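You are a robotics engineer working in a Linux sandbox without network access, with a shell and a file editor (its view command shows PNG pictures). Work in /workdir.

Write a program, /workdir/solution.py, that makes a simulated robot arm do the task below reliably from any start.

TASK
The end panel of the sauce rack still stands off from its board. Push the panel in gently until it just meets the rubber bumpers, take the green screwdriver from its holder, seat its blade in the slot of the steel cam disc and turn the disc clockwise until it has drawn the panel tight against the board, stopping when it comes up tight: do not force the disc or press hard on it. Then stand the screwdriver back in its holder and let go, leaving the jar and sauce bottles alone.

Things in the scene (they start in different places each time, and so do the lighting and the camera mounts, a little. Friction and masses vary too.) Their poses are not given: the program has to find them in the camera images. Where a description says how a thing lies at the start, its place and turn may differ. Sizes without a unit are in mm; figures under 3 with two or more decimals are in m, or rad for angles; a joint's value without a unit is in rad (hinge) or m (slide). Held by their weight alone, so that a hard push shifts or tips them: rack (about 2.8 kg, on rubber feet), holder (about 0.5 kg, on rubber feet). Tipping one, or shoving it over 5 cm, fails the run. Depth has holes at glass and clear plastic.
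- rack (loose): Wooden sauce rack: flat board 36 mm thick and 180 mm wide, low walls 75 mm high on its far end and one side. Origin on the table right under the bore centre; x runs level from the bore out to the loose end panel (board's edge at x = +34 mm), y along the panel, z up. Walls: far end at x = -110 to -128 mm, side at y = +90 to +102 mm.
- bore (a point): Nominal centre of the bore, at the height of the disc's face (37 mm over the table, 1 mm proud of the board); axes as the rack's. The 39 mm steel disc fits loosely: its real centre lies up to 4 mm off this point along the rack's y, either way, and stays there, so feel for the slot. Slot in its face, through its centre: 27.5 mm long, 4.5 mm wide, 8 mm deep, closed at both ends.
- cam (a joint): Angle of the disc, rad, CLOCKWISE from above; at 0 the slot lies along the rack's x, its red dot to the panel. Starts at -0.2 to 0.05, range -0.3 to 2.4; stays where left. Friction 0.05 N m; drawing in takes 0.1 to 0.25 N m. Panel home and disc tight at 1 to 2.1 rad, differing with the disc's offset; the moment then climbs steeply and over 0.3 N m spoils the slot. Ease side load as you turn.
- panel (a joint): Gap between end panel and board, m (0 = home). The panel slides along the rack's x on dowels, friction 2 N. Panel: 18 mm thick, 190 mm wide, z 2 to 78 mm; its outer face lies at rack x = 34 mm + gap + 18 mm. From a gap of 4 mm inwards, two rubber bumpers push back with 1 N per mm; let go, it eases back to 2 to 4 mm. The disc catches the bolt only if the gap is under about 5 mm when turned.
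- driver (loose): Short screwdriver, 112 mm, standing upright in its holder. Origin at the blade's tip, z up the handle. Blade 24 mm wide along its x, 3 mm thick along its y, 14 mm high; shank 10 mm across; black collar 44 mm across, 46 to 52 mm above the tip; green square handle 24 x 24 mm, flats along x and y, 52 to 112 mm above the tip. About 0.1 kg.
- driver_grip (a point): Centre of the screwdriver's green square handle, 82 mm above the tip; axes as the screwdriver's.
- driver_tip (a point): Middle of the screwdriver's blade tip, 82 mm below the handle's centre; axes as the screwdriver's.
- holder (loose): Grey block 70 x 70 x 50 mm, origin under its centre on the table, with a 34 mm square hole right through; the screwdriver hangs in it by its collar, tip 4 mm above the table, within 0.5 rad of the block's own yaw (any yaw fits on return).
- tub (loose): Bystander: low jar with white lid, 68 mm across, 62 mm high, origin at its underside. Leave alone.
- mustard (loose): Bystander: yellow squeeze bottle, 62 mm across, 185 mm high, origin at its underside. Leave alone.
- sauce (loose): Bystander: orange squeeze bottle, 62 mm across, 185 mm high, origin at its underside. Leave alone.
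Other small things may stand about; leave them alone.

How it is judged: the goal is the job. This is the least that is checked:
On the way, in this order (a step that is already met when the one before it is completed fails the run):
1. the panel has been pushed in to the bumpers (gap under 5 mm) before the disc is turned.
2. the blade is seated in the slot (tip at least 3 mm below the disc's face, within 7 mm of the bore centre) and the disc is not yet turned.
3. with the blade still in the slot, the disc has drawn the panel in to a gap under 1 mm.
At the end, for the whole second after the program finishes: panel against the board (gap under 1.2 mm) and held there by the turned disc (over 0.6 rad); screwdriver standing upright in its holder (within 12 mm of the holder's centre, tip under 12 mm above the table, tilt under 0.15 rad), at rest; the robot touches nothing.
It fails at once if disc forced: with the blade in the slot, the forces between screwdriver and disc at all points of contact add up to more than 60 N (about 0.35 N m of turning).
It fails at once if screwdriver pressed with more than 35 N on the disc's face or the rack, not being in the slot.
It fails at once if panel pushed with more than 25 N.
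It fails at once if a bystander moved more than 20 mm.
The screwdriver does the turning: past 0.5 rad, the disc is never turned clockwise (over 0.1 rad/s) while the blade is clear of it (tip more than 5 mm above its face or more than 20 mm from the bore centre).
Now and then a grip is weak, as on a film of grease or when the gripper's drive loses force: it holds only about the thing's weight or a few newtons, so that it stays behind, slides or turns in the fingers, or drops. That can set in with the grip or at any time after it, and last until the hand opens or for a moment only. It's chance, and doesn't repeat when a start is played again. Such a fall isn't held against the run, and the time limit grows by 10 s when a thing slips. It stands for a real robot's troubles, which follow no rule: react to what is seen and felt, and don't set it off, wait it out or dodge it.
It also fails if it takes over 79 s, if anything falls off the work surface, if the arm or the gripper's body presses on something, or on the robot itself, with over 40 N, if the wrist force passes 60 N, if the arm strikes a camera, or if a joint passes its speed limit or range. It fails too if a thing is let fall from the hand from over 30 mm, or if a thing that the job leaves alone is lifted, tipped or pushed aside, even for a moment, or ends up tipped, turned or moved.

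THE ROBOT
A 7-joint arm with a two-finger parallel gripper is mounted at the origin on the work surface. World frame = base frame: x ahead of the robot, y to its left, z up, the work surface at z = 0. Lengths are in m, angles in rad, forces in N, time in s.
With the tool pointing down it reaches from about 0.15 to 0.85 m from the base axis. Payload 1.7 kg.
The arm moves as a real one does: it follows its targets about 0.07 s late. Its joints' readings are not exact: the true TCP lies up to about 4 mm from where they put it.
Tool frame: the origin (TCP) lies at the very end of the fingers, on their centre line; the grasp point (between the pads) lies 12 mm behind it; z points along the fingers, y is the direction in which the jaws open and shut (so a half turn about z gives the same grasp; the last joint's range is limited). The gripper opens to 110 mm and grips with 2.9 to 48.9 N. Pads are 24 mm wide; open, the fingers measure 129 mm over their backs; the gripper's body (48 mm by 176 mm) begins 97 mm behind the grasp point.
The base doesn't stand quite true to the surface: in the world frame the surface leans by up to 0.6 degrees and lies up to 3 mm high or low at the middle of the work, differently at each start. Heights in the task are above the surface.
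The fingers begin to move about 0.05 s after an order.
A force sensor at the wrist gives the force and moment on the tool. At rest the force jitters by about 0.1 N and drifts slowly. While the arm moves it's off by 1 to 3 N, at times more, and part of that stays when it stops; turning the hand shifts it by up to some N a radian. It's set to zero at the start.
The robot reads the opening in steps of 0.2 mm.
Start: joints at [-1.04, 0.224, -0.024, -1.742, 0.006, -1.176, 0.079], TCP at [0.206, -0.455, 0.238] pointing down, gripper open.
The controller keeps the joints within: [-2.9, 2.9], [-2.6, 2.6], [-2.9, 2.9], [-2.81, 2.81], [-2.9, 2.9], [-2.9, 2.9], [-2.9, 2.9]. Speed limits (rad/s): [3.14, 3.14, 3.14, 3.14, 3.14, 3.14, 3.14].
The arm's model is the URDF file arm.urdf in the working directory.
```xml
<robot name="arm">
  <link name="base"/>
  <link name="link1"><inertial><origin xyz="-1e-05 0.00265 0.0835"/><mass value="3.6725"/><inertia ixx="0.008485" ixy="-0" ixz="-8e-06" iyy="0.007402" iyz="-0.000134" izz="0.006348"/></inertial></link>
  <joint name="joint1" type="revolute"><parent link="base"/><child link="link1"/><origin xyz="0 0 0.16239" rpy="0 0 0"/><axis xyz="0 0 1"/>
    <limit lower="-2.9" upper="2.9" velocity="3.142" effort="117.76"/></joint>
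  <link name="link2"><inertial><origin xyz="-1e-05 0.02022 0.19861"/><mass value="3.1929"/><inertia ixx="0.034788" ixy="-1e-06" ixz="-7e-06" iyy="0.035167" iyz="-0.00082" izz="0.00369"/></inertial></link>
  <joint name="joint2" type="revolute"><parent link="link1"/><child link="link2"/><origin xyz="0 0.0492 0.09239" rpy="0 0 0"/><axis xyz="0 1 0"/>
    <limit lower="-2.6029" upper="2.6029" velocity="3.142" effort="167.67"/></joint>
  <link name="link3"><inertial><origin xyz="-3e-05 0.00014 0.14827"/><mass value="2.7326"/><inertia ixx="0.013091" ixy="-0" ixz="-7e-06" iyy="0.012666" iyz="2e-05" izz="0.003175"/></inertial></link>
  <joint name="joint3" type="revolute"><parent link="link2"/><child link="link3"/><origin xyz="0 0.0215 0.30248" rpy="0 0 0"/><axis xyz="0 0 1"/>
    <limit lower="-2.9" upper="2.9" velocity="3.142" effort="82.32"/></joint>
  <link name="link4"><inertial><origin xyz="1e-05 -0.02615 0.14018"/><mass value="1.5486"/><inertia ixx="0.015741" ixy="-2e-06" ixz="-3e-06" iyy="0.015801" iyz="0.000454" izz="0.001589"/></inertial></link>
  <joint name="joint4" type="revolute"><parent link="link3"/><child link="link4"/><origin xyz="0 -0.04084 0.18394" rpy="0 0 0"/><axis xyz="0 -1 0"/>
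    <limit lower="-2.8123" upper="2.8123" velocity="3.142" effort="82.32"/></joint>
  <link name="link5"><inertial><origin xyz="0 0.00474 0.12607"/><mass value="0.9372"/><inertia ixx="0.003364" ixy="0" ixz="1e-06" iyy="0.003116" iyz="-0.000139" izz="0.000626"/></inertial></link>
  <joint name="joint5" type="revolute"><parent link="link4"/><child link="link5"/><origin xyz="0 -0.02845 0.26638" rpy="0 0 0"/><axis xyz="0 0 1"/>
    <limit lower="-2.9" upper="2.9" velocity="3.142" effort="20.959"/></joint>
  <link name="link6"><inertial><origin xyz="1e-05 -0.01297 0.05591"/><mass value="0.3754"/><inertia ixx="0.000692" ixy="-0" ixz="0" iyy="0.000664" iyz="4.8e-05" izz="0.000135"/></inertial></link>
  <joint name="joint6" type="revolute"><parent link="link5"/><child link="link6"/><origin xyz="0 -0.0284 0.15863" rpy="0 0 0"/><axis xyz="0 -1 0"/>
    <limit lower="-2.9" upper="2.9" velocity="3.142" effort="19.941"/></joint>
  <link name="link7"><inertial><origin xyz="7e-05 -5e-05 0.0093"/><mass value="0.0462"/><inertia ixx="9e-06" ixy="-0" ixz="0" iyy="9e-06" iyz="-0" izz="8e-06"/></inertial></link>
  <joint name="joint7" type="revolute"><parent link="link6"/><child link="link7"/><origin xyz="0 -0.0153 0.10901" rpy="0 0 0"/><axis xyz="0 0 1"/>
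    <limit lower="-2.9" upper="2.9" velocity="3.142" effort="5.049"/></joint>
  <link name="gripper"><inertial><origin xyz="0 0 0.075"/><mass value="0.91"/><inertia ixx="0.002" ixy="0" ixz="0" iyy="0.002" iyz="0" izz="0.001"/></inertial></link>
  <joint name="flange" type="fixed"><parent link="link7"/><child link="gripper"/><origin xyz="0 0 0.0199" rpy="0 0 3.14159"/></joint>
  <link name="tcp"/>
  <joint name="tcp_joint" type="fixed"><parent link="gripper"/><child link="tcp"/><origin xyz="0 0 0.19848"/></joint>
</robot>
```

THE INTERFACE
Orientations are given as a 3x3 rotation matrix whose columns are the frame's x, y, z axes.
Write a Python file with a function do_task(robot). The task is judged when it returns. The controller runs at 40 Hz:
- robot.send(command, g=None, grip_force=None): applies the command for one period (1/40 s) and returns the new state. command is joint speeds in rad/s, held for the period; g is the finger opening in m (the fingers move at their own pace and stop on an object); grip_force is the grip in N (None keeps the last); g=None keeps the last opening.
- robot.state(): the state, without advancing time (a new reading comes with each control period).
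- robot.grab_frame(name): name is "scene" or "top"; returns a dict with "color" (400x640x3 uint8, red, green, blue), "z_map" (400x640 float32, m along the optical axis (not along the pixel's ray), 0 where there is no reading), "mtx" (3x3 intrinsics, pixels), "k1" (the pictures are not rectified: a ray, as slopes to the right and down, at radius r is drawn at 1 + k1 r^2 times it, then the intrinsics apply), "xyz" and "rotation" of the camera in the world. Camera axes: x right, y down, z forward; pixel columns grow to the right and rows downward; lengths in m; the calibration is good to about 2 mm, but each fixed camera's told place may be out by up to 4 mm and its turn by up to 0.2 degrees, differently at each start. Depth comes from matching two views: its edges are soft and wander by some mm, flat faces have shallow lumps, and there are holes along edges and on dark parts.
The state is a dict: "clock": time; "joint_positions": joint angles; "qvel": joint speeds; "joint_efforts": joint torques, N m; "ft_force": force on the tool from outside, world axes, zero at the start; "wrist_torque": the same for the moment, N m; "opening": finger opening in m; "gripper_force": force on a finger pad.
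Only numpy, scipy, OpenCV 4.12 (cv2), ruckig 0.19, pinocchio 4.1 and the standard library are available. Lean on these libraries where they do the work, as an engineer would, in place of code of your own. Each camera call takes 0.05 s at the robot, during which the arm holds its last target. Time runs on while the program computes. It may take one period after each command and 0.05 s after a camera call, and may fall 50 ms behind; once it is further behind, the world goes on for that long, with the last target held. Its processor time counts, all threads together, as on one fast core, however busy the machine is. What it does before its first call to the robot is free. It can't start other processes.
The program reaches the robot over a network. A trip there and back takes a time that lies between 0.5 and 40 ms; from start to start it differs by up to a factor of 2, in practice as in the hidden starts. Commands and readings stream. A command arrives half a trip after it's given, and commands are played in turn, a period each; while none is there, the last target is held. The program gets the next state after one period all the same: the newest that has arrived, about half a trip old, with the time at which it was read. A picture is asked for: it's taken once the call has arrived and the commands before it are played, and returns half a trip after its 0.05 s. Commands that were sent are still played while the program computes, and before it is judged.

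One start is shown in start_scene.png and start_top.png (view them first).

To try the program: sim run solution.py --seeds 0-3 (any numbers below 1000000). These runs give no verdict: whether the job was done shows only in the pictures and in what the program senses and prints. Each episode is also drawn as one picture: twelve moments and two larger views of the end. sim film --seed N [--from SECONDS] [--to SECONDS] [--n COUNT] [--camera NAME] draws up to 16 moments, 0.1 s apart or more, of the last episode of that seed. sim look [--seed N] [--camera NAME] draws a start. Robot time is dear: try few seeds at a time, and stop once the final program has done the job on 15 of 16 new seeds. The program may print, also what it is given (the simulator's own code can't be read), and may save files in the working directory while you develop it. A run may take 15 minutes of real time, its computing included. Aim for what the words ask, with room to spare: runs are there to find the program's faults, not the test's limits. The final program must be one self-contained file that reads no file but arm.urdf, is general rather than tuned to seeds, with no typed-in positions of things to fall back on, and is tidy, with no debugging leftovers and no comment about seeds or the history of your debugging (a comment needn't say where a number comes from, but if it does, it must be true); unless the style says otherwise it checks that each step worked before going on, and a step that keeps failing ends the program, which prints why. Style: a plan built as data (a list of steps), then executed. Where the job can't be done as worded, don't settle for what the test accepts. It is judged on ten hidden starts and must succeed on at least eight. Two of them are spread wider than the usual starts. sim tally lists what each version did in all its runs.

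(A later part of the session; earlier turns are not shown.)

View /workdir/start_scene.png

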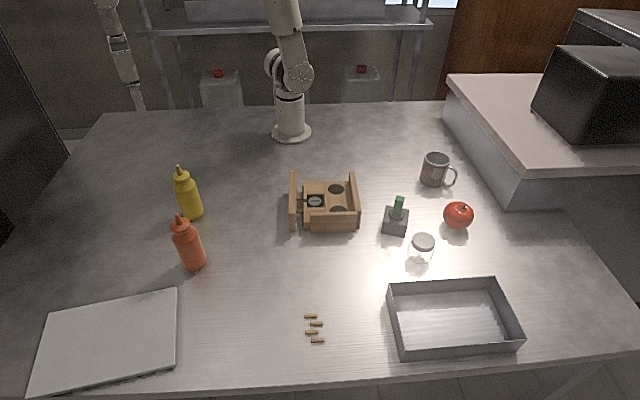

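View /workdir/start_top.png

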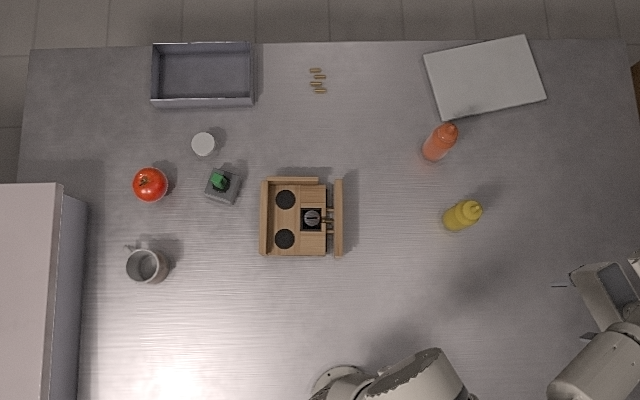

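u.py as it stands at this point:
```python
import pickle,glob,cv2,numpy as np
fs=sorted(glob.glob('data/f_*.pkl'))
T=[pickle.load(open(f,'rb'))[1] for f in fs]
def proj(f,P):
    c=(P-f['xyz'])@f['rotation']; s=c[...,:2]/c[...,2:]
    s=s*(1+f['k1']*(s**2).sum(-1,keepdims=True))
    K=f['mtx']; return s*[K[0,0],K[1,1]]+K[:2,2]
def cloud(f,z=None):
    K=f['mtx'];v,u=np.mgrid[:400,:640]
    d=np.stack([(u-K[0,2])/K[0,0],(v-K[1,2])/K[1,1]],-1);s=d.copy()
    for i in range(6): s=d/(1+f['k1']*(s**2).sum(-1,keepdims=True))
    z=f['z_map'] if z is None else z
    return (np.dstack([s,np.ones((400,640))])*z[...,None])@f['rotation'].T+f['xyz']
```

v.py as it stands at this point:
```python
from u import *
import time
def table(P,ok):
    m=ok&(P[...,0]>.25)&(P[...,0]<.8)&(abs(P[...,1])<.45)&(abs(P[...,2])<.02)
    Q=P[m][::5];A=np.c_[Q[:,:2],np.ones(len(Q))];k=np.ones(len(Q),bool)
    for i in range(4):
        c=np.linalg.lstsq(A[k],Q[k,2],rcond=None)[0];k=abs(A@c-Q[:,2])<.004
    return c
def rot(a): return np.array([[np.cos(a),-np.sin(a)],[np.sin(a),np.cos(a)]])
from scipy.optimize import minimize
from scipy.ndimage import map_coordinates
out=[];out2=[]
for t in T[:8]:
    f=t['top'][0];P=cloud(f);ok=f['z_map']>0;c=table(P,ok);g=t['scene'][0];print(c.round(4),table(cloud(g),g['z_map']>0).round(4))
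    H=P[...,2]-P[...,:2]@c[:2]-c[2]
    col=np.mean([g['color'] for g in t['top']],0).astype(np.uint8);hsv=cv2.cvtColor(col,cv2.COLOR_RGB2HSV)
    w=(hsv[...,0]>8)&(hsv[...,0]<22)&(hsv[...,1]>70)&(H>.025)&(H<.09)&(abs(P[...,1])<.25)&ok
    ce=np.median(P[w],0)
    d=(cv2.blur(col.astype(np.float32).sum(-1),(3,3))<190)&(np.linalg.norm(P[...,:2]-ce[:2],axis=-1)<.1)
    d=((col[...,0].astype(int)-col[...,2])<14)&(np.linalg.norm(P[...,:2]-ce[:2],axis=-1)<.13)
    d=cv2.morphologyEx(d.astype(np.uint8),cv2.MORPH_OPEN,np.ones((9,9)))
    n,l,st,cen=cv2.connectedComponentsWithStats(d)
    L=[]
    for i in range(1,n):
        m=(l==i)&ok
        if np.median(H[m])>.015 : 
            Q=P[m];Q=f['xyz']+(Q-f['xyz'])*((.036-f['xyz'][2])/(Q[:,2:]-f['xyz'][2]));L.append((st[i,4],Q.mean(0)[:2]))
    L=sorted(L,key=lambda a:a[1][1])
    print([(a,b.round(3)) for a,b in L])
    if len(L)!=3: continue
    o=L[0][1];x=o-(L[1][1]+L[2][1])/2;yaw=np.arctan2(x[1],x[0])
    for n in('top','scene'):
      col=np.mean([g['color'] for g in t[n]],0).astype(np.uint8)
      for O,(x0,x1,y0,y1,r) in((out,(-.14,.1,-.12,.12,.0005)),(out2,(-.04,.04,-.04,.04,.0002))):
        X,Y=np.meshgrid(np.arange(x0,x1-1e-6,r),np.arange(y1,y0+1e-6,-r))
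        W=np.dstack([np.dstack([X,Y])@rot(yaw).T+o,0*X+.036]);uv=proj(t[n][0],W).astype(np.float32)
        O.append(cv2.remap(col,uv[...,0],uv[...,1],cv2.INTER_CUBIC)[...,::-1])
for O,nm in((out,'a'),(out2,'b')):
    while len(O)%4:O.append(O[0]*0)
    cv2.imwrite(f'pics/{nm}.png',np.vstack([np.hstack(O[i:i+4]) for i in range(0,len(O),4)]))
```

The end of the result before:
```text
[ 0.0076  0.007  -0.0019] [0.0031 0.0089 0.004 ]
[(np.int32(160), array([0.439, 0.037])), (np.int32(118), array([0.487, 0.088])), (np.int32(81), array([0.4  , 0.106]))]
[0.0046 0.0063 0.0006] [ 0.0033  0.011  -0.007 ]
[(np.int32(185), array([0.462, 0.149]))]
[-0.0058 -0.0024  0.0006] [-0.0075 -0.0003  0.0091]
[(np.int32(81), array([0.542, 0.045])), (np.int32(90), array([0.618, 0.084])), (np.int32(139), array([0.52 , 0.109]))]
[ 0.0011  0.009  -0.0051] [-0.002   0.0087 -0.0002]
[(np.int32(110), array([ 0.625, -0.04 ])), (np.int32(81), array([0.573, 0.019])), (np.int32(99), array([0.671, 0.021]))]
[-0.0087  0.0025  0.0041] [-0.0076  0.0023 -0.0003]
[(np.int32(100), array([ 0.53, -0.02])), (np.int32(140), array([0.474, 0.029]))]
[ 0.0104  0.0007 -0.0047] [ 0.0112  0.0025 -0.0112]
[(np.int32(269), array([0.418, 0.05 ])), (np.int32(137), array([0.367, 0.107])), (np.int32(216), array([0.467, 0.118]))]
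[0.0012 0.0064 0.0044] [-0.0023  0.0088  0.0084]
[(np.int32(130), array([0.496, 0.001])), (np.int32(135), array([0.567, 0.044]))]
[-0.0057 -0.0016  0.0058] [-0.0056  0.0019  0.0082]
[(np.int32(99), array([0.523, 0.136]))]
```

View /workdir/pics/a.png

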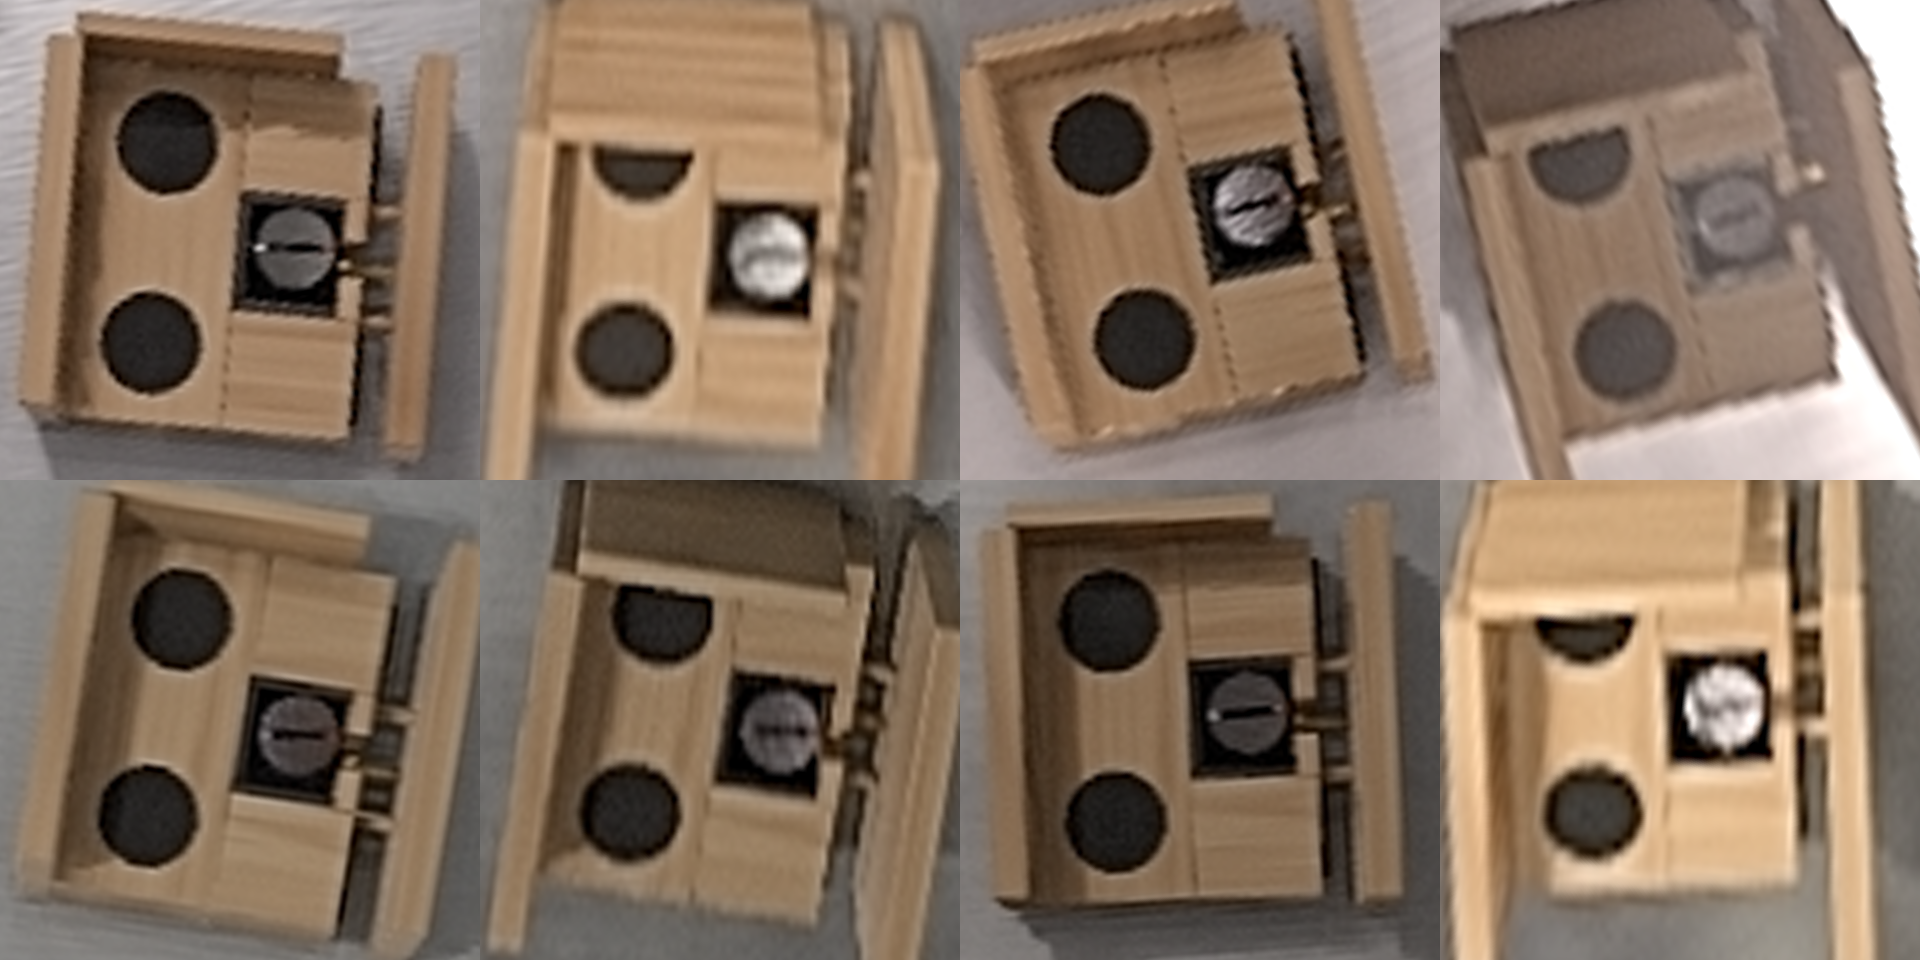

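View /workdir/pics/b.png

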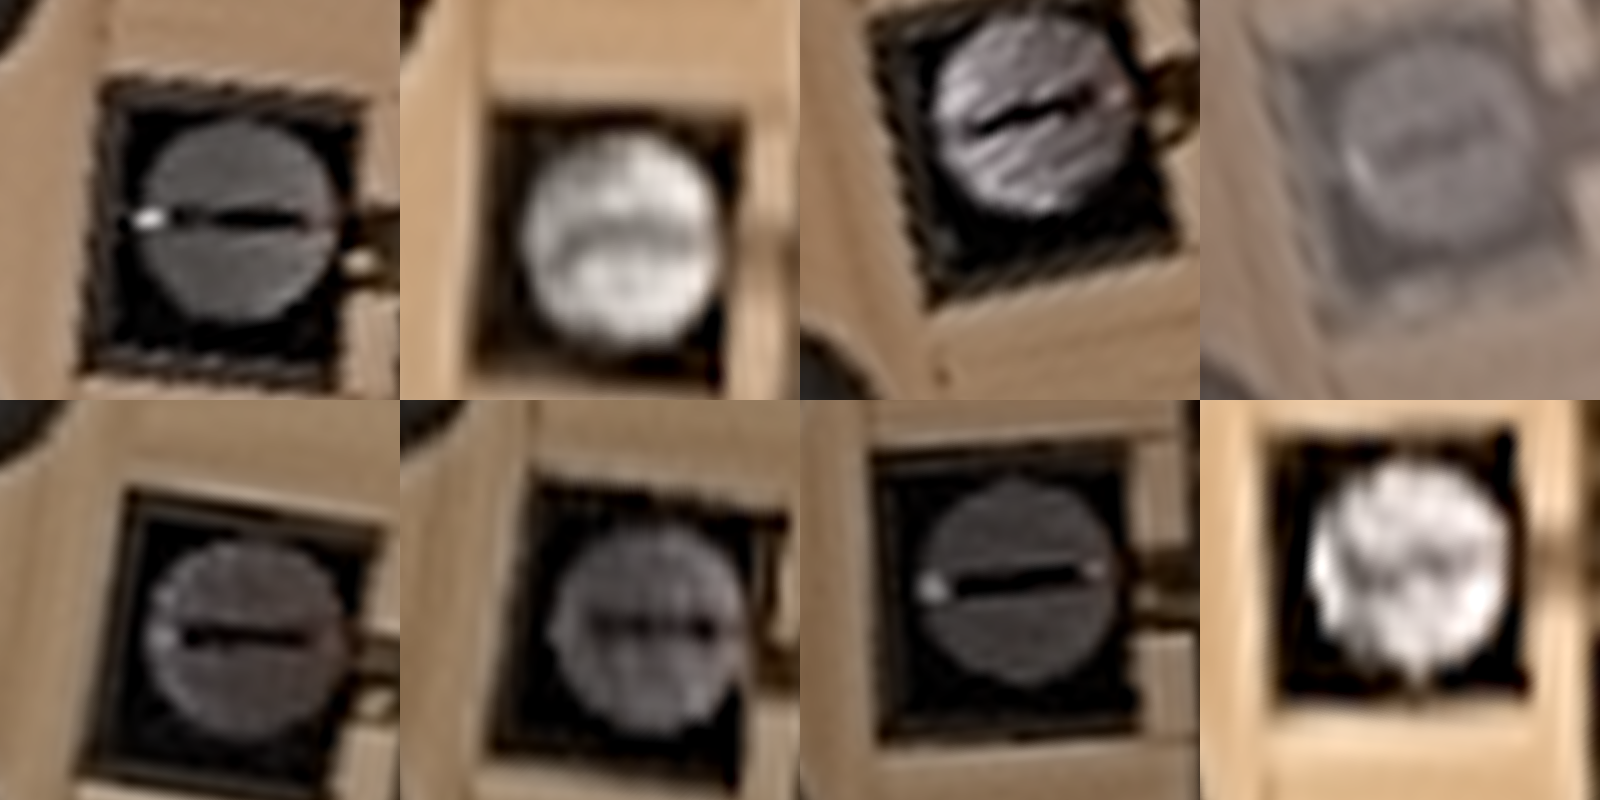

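```bash
cd /workdir; cat > p_head.py <<'E'
import cv2
import numpy as np
import pinocchio as pin
from ruckig import InputParameter, Ruckig, Trajectory
from scipy.optimize import least_squares
from scipy.special import ndtr

cv2.setNumThreads(1)

MM = 1e-3
DT = 1 / 40
X, Y, Z = np.eye(3)

# Rack, in its own frame.
BOARD_TOP = 36 * MM
DISC_FACE = 37 * MM
DISC_RADIUS = 19.5 * MM
SLOT_LENGTH, SLOT_WIDTH = 27.5 * MM, 4.5 * MM
PANEL_HOME = 34 * MM
PANEL_THICKNESS = 18 * MM
PANEL_TOP = 78 * MM
# Marks on the board: two round black pads and the dark pocket round the disc.
PAD_X, PAD_Y, PAD_RADIUS = -68 * MM, 50 * MM, 25 * MM
POCKET_X, POCKET_Y = (-28 * MM, 22 * MM), (-28 * MM, 28 * MM)

# Screwdriver, from its tip.
BLADE_WIDTH, BLADE_THICKNESS, BLADE_HEIGHT = 24 * MM, 3 * MM, 14 * MM
SHANK_RADIUS = 5 * MM
COLLAR_RADIUS, COLLAR_Z = 22 * MM, (46 * MM, 52 * MM)
HANDLE_WIDTH, HANDLE_Z = 24 * MM, (52 * MM, 112 * MM)
HOLDER_TOP = 50 * MM
HANGING_TIP = 4 * MM


class StepFailed(Exception):
    pass


# ---------------------------------------------------------------- geometry

def rotation(vector):
    return pin.exp3(np.asarray(vector, float))


def pose(position, yaw=0.0):
    return pin.SE3(rotation(yaw * Z), np.asarray(position, float))


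def place(frame, points):
    return np.asarray(points) @ frame.rotation.T + frame.translation


def heading(vector):
    return np.arctan2(vector[1], vector[0])


def wrap(angle, period=2 * np.pi):
    return (angle + period / 2) % period - period / 2


def span(width):
    return -width / 2, width / 2


def box(xs, ys, zs):
    return np.array([(x, y, z) for x in xs for y in ys for z in zs])


def cylinder(radius, zs, x=0.0, y=0.0):
    angles = np.linspace(0, 2 * np.pi, 24, endpoint=False)
    return np.array([(x + radius * np.cos(a), y + radius * np.sin(a), z) for a in angles for z in zs])


E
cat > p_vis.py <<'E'
# ---------------------------------------------------------------- vision

class View:
    """A few frames of one camera, averaged."""

    def __init__(self, frames):
        first = frames[0]
        self.origin, self.axes = first["xyz"], first["rotation"]
        self.mtx = first["mtx"]
        self.distortion = np.array([first["k1"], 0, 0, 0])
        self.color = np.mean([f["color"] for f in frames], axis=0, dtype=np.float32)
        depths = np.array([f["z_map"] for f in frames])
        self.depth = depths.sum(0) / np.maximum((depths > 0).sum(0), 1)

    def project(self, points):
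        local = (np.asarray(points) - self.origin) @ self.axes
        slopes = local[..., :2] / local[..., 2:]
        slopes = slopes * (1 + self.distortion[0] * (slopes ** 2).sum(-1, keepdims=True))
        return slopes * np.diag(self.mtx)[:2] + self.mtx[:2, 2]

    def rays(self, pixels):
        slopes = cv2.undistortPoints(np.reshape(pixels, (-1, 1, 2)).astype(float), self.mtx, self.distortion)
        return np.c_[slopes[:, 0], np.ones(len(slopes))] @ self.axes.T

    def cloud(self, mask=True):
        """World points and colours of the pixels that have depth."""
        v, u = np.nonzero(mask & (self.depth > 0))
        return self.origin + self.rays(np.c_[u, v]) * self.depth[v, u, None], self.color[v, u]

    def pixels_in(self, solid, margin=0):
        mask = np.zeros(self.depth.shape, np.uint8)
        cv2.fillConvexPoly(mask, cv2.convexHull(np.round(self.project(solid)).astype(np.int32)), 1)
        v, u = np.nonzero(cv2.dilate(mask, np.ones((2 * margin + 1,) * 2, np.uint8)))
        return np.c_[u, v]

    def cover(self, solid, pixels, blur=0.6):
        """How much of each pixel a convex solid covers."""
        corners = self.project(solid)
        hull = corners[cv2.convexHull(corners.astype(np.float32), returnPoints=False)[:, 0]]
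        edges = np.roll(hull, -1, axis=0) - hull
        normals = edges[:, ::-1] * [1, -1] / (np.linalg.norm(edges, axis=1, keepdims=True) + 1e-12)
        return ndtr(-(pixels @ normals.T - (hull * normals).sum(1)).max(1) / blur)


def greenness(color):
    red, green, blue = np.moveaxis(color, -1, 0)
    return (green - np.maximum(red, blue)) / (green + 20)


def woodness(color):
    red, _, blue = np.moveaxis(color, -1, 0)
    return (red - blue) / (red + 20)


def paint_error(view, solids, pixels, values, backdrop=None, blur=0.6):
    """Picture minus a painting of the solids (back to front), each in the flat shade that suits best."""
    layers = np.ones((len(pixels), 1)) if backdrop is None else backdrop
    for solid in solids:
        cover = view.cover(solid, pixels, blur)[:, None]
        layers = np.c_[layers * (1 - cover), cover]
    shades = np.linalg.solve(layers.T @ layers + 1e-6 * np.eye(layers.shape[1]), layers.T @ values)
    return (values - layers @ shades).ravel()


def fit(error, start, scale, noise):
    """Robust least squares; scale is a small step of each parameter."""
    start, scale = np.array(start, float), np.array(scale)
    result = least_squares(lambda x: error(start + (x - 10) * scale), np.full(len(start), 10.0),
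                           loss="soft_l1", f_scale=noise, diff_step=0.01, xtol=1e-3, max_nfev=20)
    return start + (result.x - 10) * scale, result.cost


def table_plane(points):
    """Coefficients of z = a x + b y + c, from the points in reach that lie near z = 0."""
    reach = np.linalg.norm(points[:, :2], axis=1)
    points = points[(points[:, 0] > 0.2) & (reach < 0.85) & (abs(points[:, 2]) < 0.025)][::5]
    design = np.c_[points[:, :2], np.ones(len(points))]
    keep = np.ones(len(points), bool)
    for limit in (0.010, 0.006, 0.004, 0.004):
        plane = np.linalg.lstsq(design[keep], points[keep, 2], rcond=None)[0]
        keep = abs(design @ plane - points[:, 2]) < limit
    return plane


def rough_rack(points, colors):
    """Rack pose (x, y, yaw) from matching its relief against the wood-coloured points."""
    cell, half = 4 * MM, 45
    wood = points[(woodness(colors) > 0.15) & (greenness(colors) < -0.05) & (greenness(colors) > -0.4)
                  & (points[:, 2] > 0.025) & (points[:, 2] < 0.09)]
    if len(wood) < 1000:
        raise StepFailed("no rack in view")
    centre = np.median(wood[:, :2], axis=0)
    for _ in range(3):
        centre = wood[np.linalg.norm(wood[:, :2] - centre, axis=1) < 0.14, :2].mean(0)
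    size = 2 * half + 31
    index = np.round((wood[:, :2] - centre) / cell).astype(int) + size // 2
    inside = ((index >= 0) & (index < size)).all(1)
    relief = np.zeros((size, size), np.float32)
    np.maximum.at(relief, (index[inside, 1], index[inside, 0]), wood[inside, 2])
    middle = -30 * MM
    blocks = [((-110, 34), (-90, 90), BOARD_TOP), ((-128, -110), (-90, 90), 0.075),
              ((-110, 10), (90, 102), 0.075), ((48, 70), (-95, 95), 0.06)]
    best = (-1, None)
    for yaw in np.arange(-np.pi, np.pi, 0.06):
        model = np.zeros((2 * half + 1,) * 2, np.float32)
        for xs, ys, height in blocks:
            corners = place(pose([0, 0, 0], yaw), box(xs, ys, [0]) * MM - middle * X)[:, :2] / cell + half
            cv2.fillConvexPoly(model, cv2.convexHull(np.round(corners * 16).astype(np.int32)), height, shift=4)
        _, score, _, at = cv2.minMaxLoc(cv2.matchTemplate(relief, model, cv2.TM_CCOEFF_NORMED))
        if score > best[0]:
            xy = centre + (np.array(at) - 15) * cell - middle * np.array([np.cos(yaw), np.sin(yaw)])
            best = (score, [*xy, yaw])
    if best[0] < 0.6:
        raise StepFailed("the wooden thing in view does not match the rack")
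    return best[1]


def fit_rack(view, guess, level):
    """Rack pose (x, y, yaw) that lays the board's dark marks on the picture."""
    face = [BOARD_TOP]
    marks = [cylinder(PAD_RADIUS, face, PAD_X, PAD_Y), cylinder(PAD_RADIUS, face, PAD_X, -PAD_Y),
             box(POCKET_X, POCKET_Y, face)]
    for blur in (2.0, 0.8):
        window = box((-0.1, 0.028), span(0.16), face)
        pixels = view.pixels_in(place(pose([*guess[:2], level], guess[2]), window))
        values = woodness(view.color[pixels[:, 1], pixels[:, 0]])
        guess, _ = fit(lambda p: paint_error(view, [place(pose([*p[:2], level], p[2]), m) for m in marks],
                                             pixels, values, blur=blur), guess, [MM, MM, 0.01], 0.05)
    return guess


def fit_disc(view, rack):
    """Disc centre (x, y) in the rack's frame and the slot's anticlockwise angle from the rack's x."""
    face = [DISC_FACE]
    slot = box(span(SLOT_LENGTH), span(SLOT_WIDTH), face)
    pixels = view.pixels_in(place(rack, box((-0.023, 0.019), span(0.049), face)))
    values = np.log(view.color[pixels[:, 1], pixels[:, 0]].mean(1) + 30)

    def error(p):
        disc = rack * pose([p[0], p[1], 0], p[2])
        return paint_error(view, [place(disc, cylinder(DISC_RADIUS, face)), place(disc * pose(p[3] * Y), slot)],
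                           pixels, values)

    start = min(([0, y, 0.07, 0] for y in np.arange(-5, 6) * MM), key=lambda p: (error(p) ** 2).sum())
    return fit(error, start, [MM, MM, 0.05, MM], 0.15)[0]


def fit_gap(view, rack):
    """Gap between panel and board, from the outer edge of the panel's top."""
    xs = np.arange(0.04, 0.13, 0.25 * MM)
    grid = place(rack, np.stack(np.meshgrid(xs, np.linspace(-0.075, 0.075, 60), [PANEL_TOP]), -1)[:, :, 0])
    at = view.project(grid).astype(np.float32)
    color = cv2.remap(view.color, at[..., 0], at[..., 1], cv2.INTER_LINEAR).mean(0)
    return xs, color


HANDLE = box(span(HANDLE_WIDTH), span(HANDLE_WIDTH), HANDLE_Z)


def fit_handle(views, guess):
    """Upright handle's (x, y) as each view has it, and its yaw (to a quarter turn)."""
    data = []
    for view in views:
        pixels = view.pixels_in(place(pose(guess), HANDLE), margin=9)
        color = view.color[pixels[:, 1], pixels[:, 0]]
        data.append((view, pixels, np.clip(greenness(color), 0, 0.22)))

    def error(p):
        return np.concatenate([paint_error(view, [place(pose([*p[1 + 2 * i:3 + 2 * i], guess[2]], p[0]), HANDLE)],
                                           pixels, values, blur=0.8) for i, (view, pixels, values) in enumerate(data)])

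    fits = [fit(error, [yaw, *guess[:2]] + list(guess[:2]) * (len(views) - 1), [0.05] + [MM] * 2 * len(views), 0.05)
            for yaw in (-0.5, 0, 0.5)]
    best = min(fits, key=lambda f: f[1])[0]
    return best[1:].reshape(-1, 2), best[0]


E
cat > t1.py <<'E'
exec(open('p_head.py').read()+open('p_vis.py').read())
from u import T,fs
import time
np.set_printoptions(precision=4,suppress=True,linewidth=200)
out=[];out2=[]
def draw(view,solids,c,r,S=440):
    u,v=view.project(c).astype(int);k=S/(2*r)
    im=cv2.resize(view.color[v-r:v+r,u-r:u+r,::-1].astype(np.uint8),(S,S),interpolation=cv2.INTER_CUBIC)
    for s in solids: cv2.polylines(im,[cv2.convexHull((((view.project(s)-[u-r,v-r]+.5)*k-.5)*16).astype(np.int32))],True,(0,0,255),1,cv2.LINE_AA,4)
    return im
for t,f in zip(T,fs):
    t0=time.process_time()
    top,sc=View(t['top']),View(t['scene'])
    P,C=top.cloud();pl=table_plane(P);P[:,2]-=P[:,:2]@pl[:2]+pl[2]
    g=rough_rack(P,C);t1=time.process_time()
    r=fit_rack(top,g,0);rack=pose([*r[:2],0],r[2]);t2=time.process_time()
    d=fit_disc(top,rack);d2=fit_disc(sc,rack);t3=time.process_time()
    gr=P[(greenness(C)>.15)&(P[:,2]>.05)&(P[:,2]<.13)];c=np.median(gr,0)
    h,yaw=fit_handle([top,sc],[*c[:2],.004]);t4=time.process_time()
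    print(f,np.array(g),r,'disc',d*[1e3,1e3,1,1e3],d2*[1e3,1e3,1,1e3],'h',h[0],(h[1]-h[0])*1e3,round(yaw,2),np.diff([t0,t1,t2,t3,t4]).round(2))
    face=[.036]
    for v,dd in((top,d),(sc,d2)):
      D=rack*pose([dd[0],dd[1],0],dd[2])
      out.append(draw(v,[place(rack,m) for m in(cylinder(PAD_RADIUS, face, PAD_X, PAD_Y), cylinder(PAD_RADIUS, face, PAD_X, -PAD_Y),box(POCKET_X, POCKET_Y, face),box((-.11,.034),(-.09,.09),face),box((-.128,-.11),(-.09,.09),[.075]))]+[place(D,cylinder(DISC_RADIUS,[.037])),place(D,box(span(SLOT_LENGTH),span(SLOT_WIDTH),[.037]))],place(rack,[-.035,0,.036]),45))
    for v,hh in zip((top,sc),h):
      out2.append(draw(v,[place(pose([*hh,.004],yaw),HANDLE)],[*hh,.08],20))
for O,nm in((out,'a'),(out2,'b')):
    cv2.imwrite(f'pics/{nm}.png',np.vstack([np.hstack(O[i:i+4]) for i in range(0,16,4)]))
E
OMP_NUM_THREADS=1 python3 t1.py
```

View /workdir/pics/a.png

View /workdir/pics/b.png

```text
data/f_136809.pkl [ 0.4335  0.0256 -1.7016] [ 0.4326  0.0319 -1.7652] disc [2.2264 1.7944 0.1044 0.1864] [ 0.3131 -1.4411  0.1417  1.0964] h [0.6555 0.204 ] [-1.3462  4.4916] 0.62 [0.17 0.14 0.03 0.08]
data/f_295248.pkl [ 0.4912  0.0621 -1.8216] [ 0.4952  0.0703 -1.8225] disc [ 2.3481 -1.7022  0.1085 -0.0484] [ 1.8153 -5.5374  0.1061 -0.7496] h [0.6012 0.3128] [-5.6585  2.4661] -0.56 [0.16 0.1  0.03 0.1 ]
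data/f_298022.pkl [ 0.5527  0.0296 -1.8216] [ 0.5483  0.0351 -1.8134] disc [ 1.9104  7.1902  0.0419 -0.2717] [ 2.1155  2.5817  0.0886 -0.1392] h [0.6314 0.2255] [-4.9876  4.3423] -0.11 [0.13 0.07 0.03 0.11]
data/f_311249.pkl [ 0.6161 -0.0552 -1.7016] [ 0.6109 -0.0452 -1.709 ] disc [2.385  6.6598 0.1502 0.0885] [ 3.9145  9.7188  0.0821 -8.948 ] h [0.4247 0.2573] [-3.1992 -2.1037] -0.44 [0.13 0.07 0.04 0.1 ]
data/f_320439.pkl [ 0.5426 -0.0295 -1.2816] [ 0.5389 -0.0197 -1.2945] disc [ 3.6297 -1.6195  0.0547 -0.5079] [ 4.9089 19.5272  0.4129 -9.0661] h [0.4904 0.2657] [ 6.302  -8.6906] -0.34 [0.13 0.05 0.04 0.08]
data/f_328679.pkl [ 0.4213  0.0428 -1.5216] [ 0.4219  0.0473 -1.5454] disc [ 1.2508 -0.3769  0.1191  0.1504] [-0.0223  4.4129  0.2136 -1.0686] h [0.5605 0.3119] [3.1323 1.6422] -0.59 [0.13 0.1  0.03 0.1 ]
data/f_372255.pkl [ 0.4993 -0.0091 -1.8816] [ 0.4985 -0.0108 -1.8439] disc [-1.9694  5.9348 -0.0847  0.4824] [ 4.127  -7.2984 -0.0989  0.1578] h [0.604  0.4006] [-18.9674   5.5461] -0.59 [0.13 0.13 0.03 0.09]
data/f_675588.pkl [ 0.4672  0.0702 -1.6416] [ 0.4666  0.0753 -1.6489] disc [3.333  5.216  0.1266 0.1215] [ 2.4973  4.3965  0.216  -0.2099] h [0.449  0.2985] [-5.8869  1.    ] -0.32 [0.14 0.11 0.03 0.07]
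```

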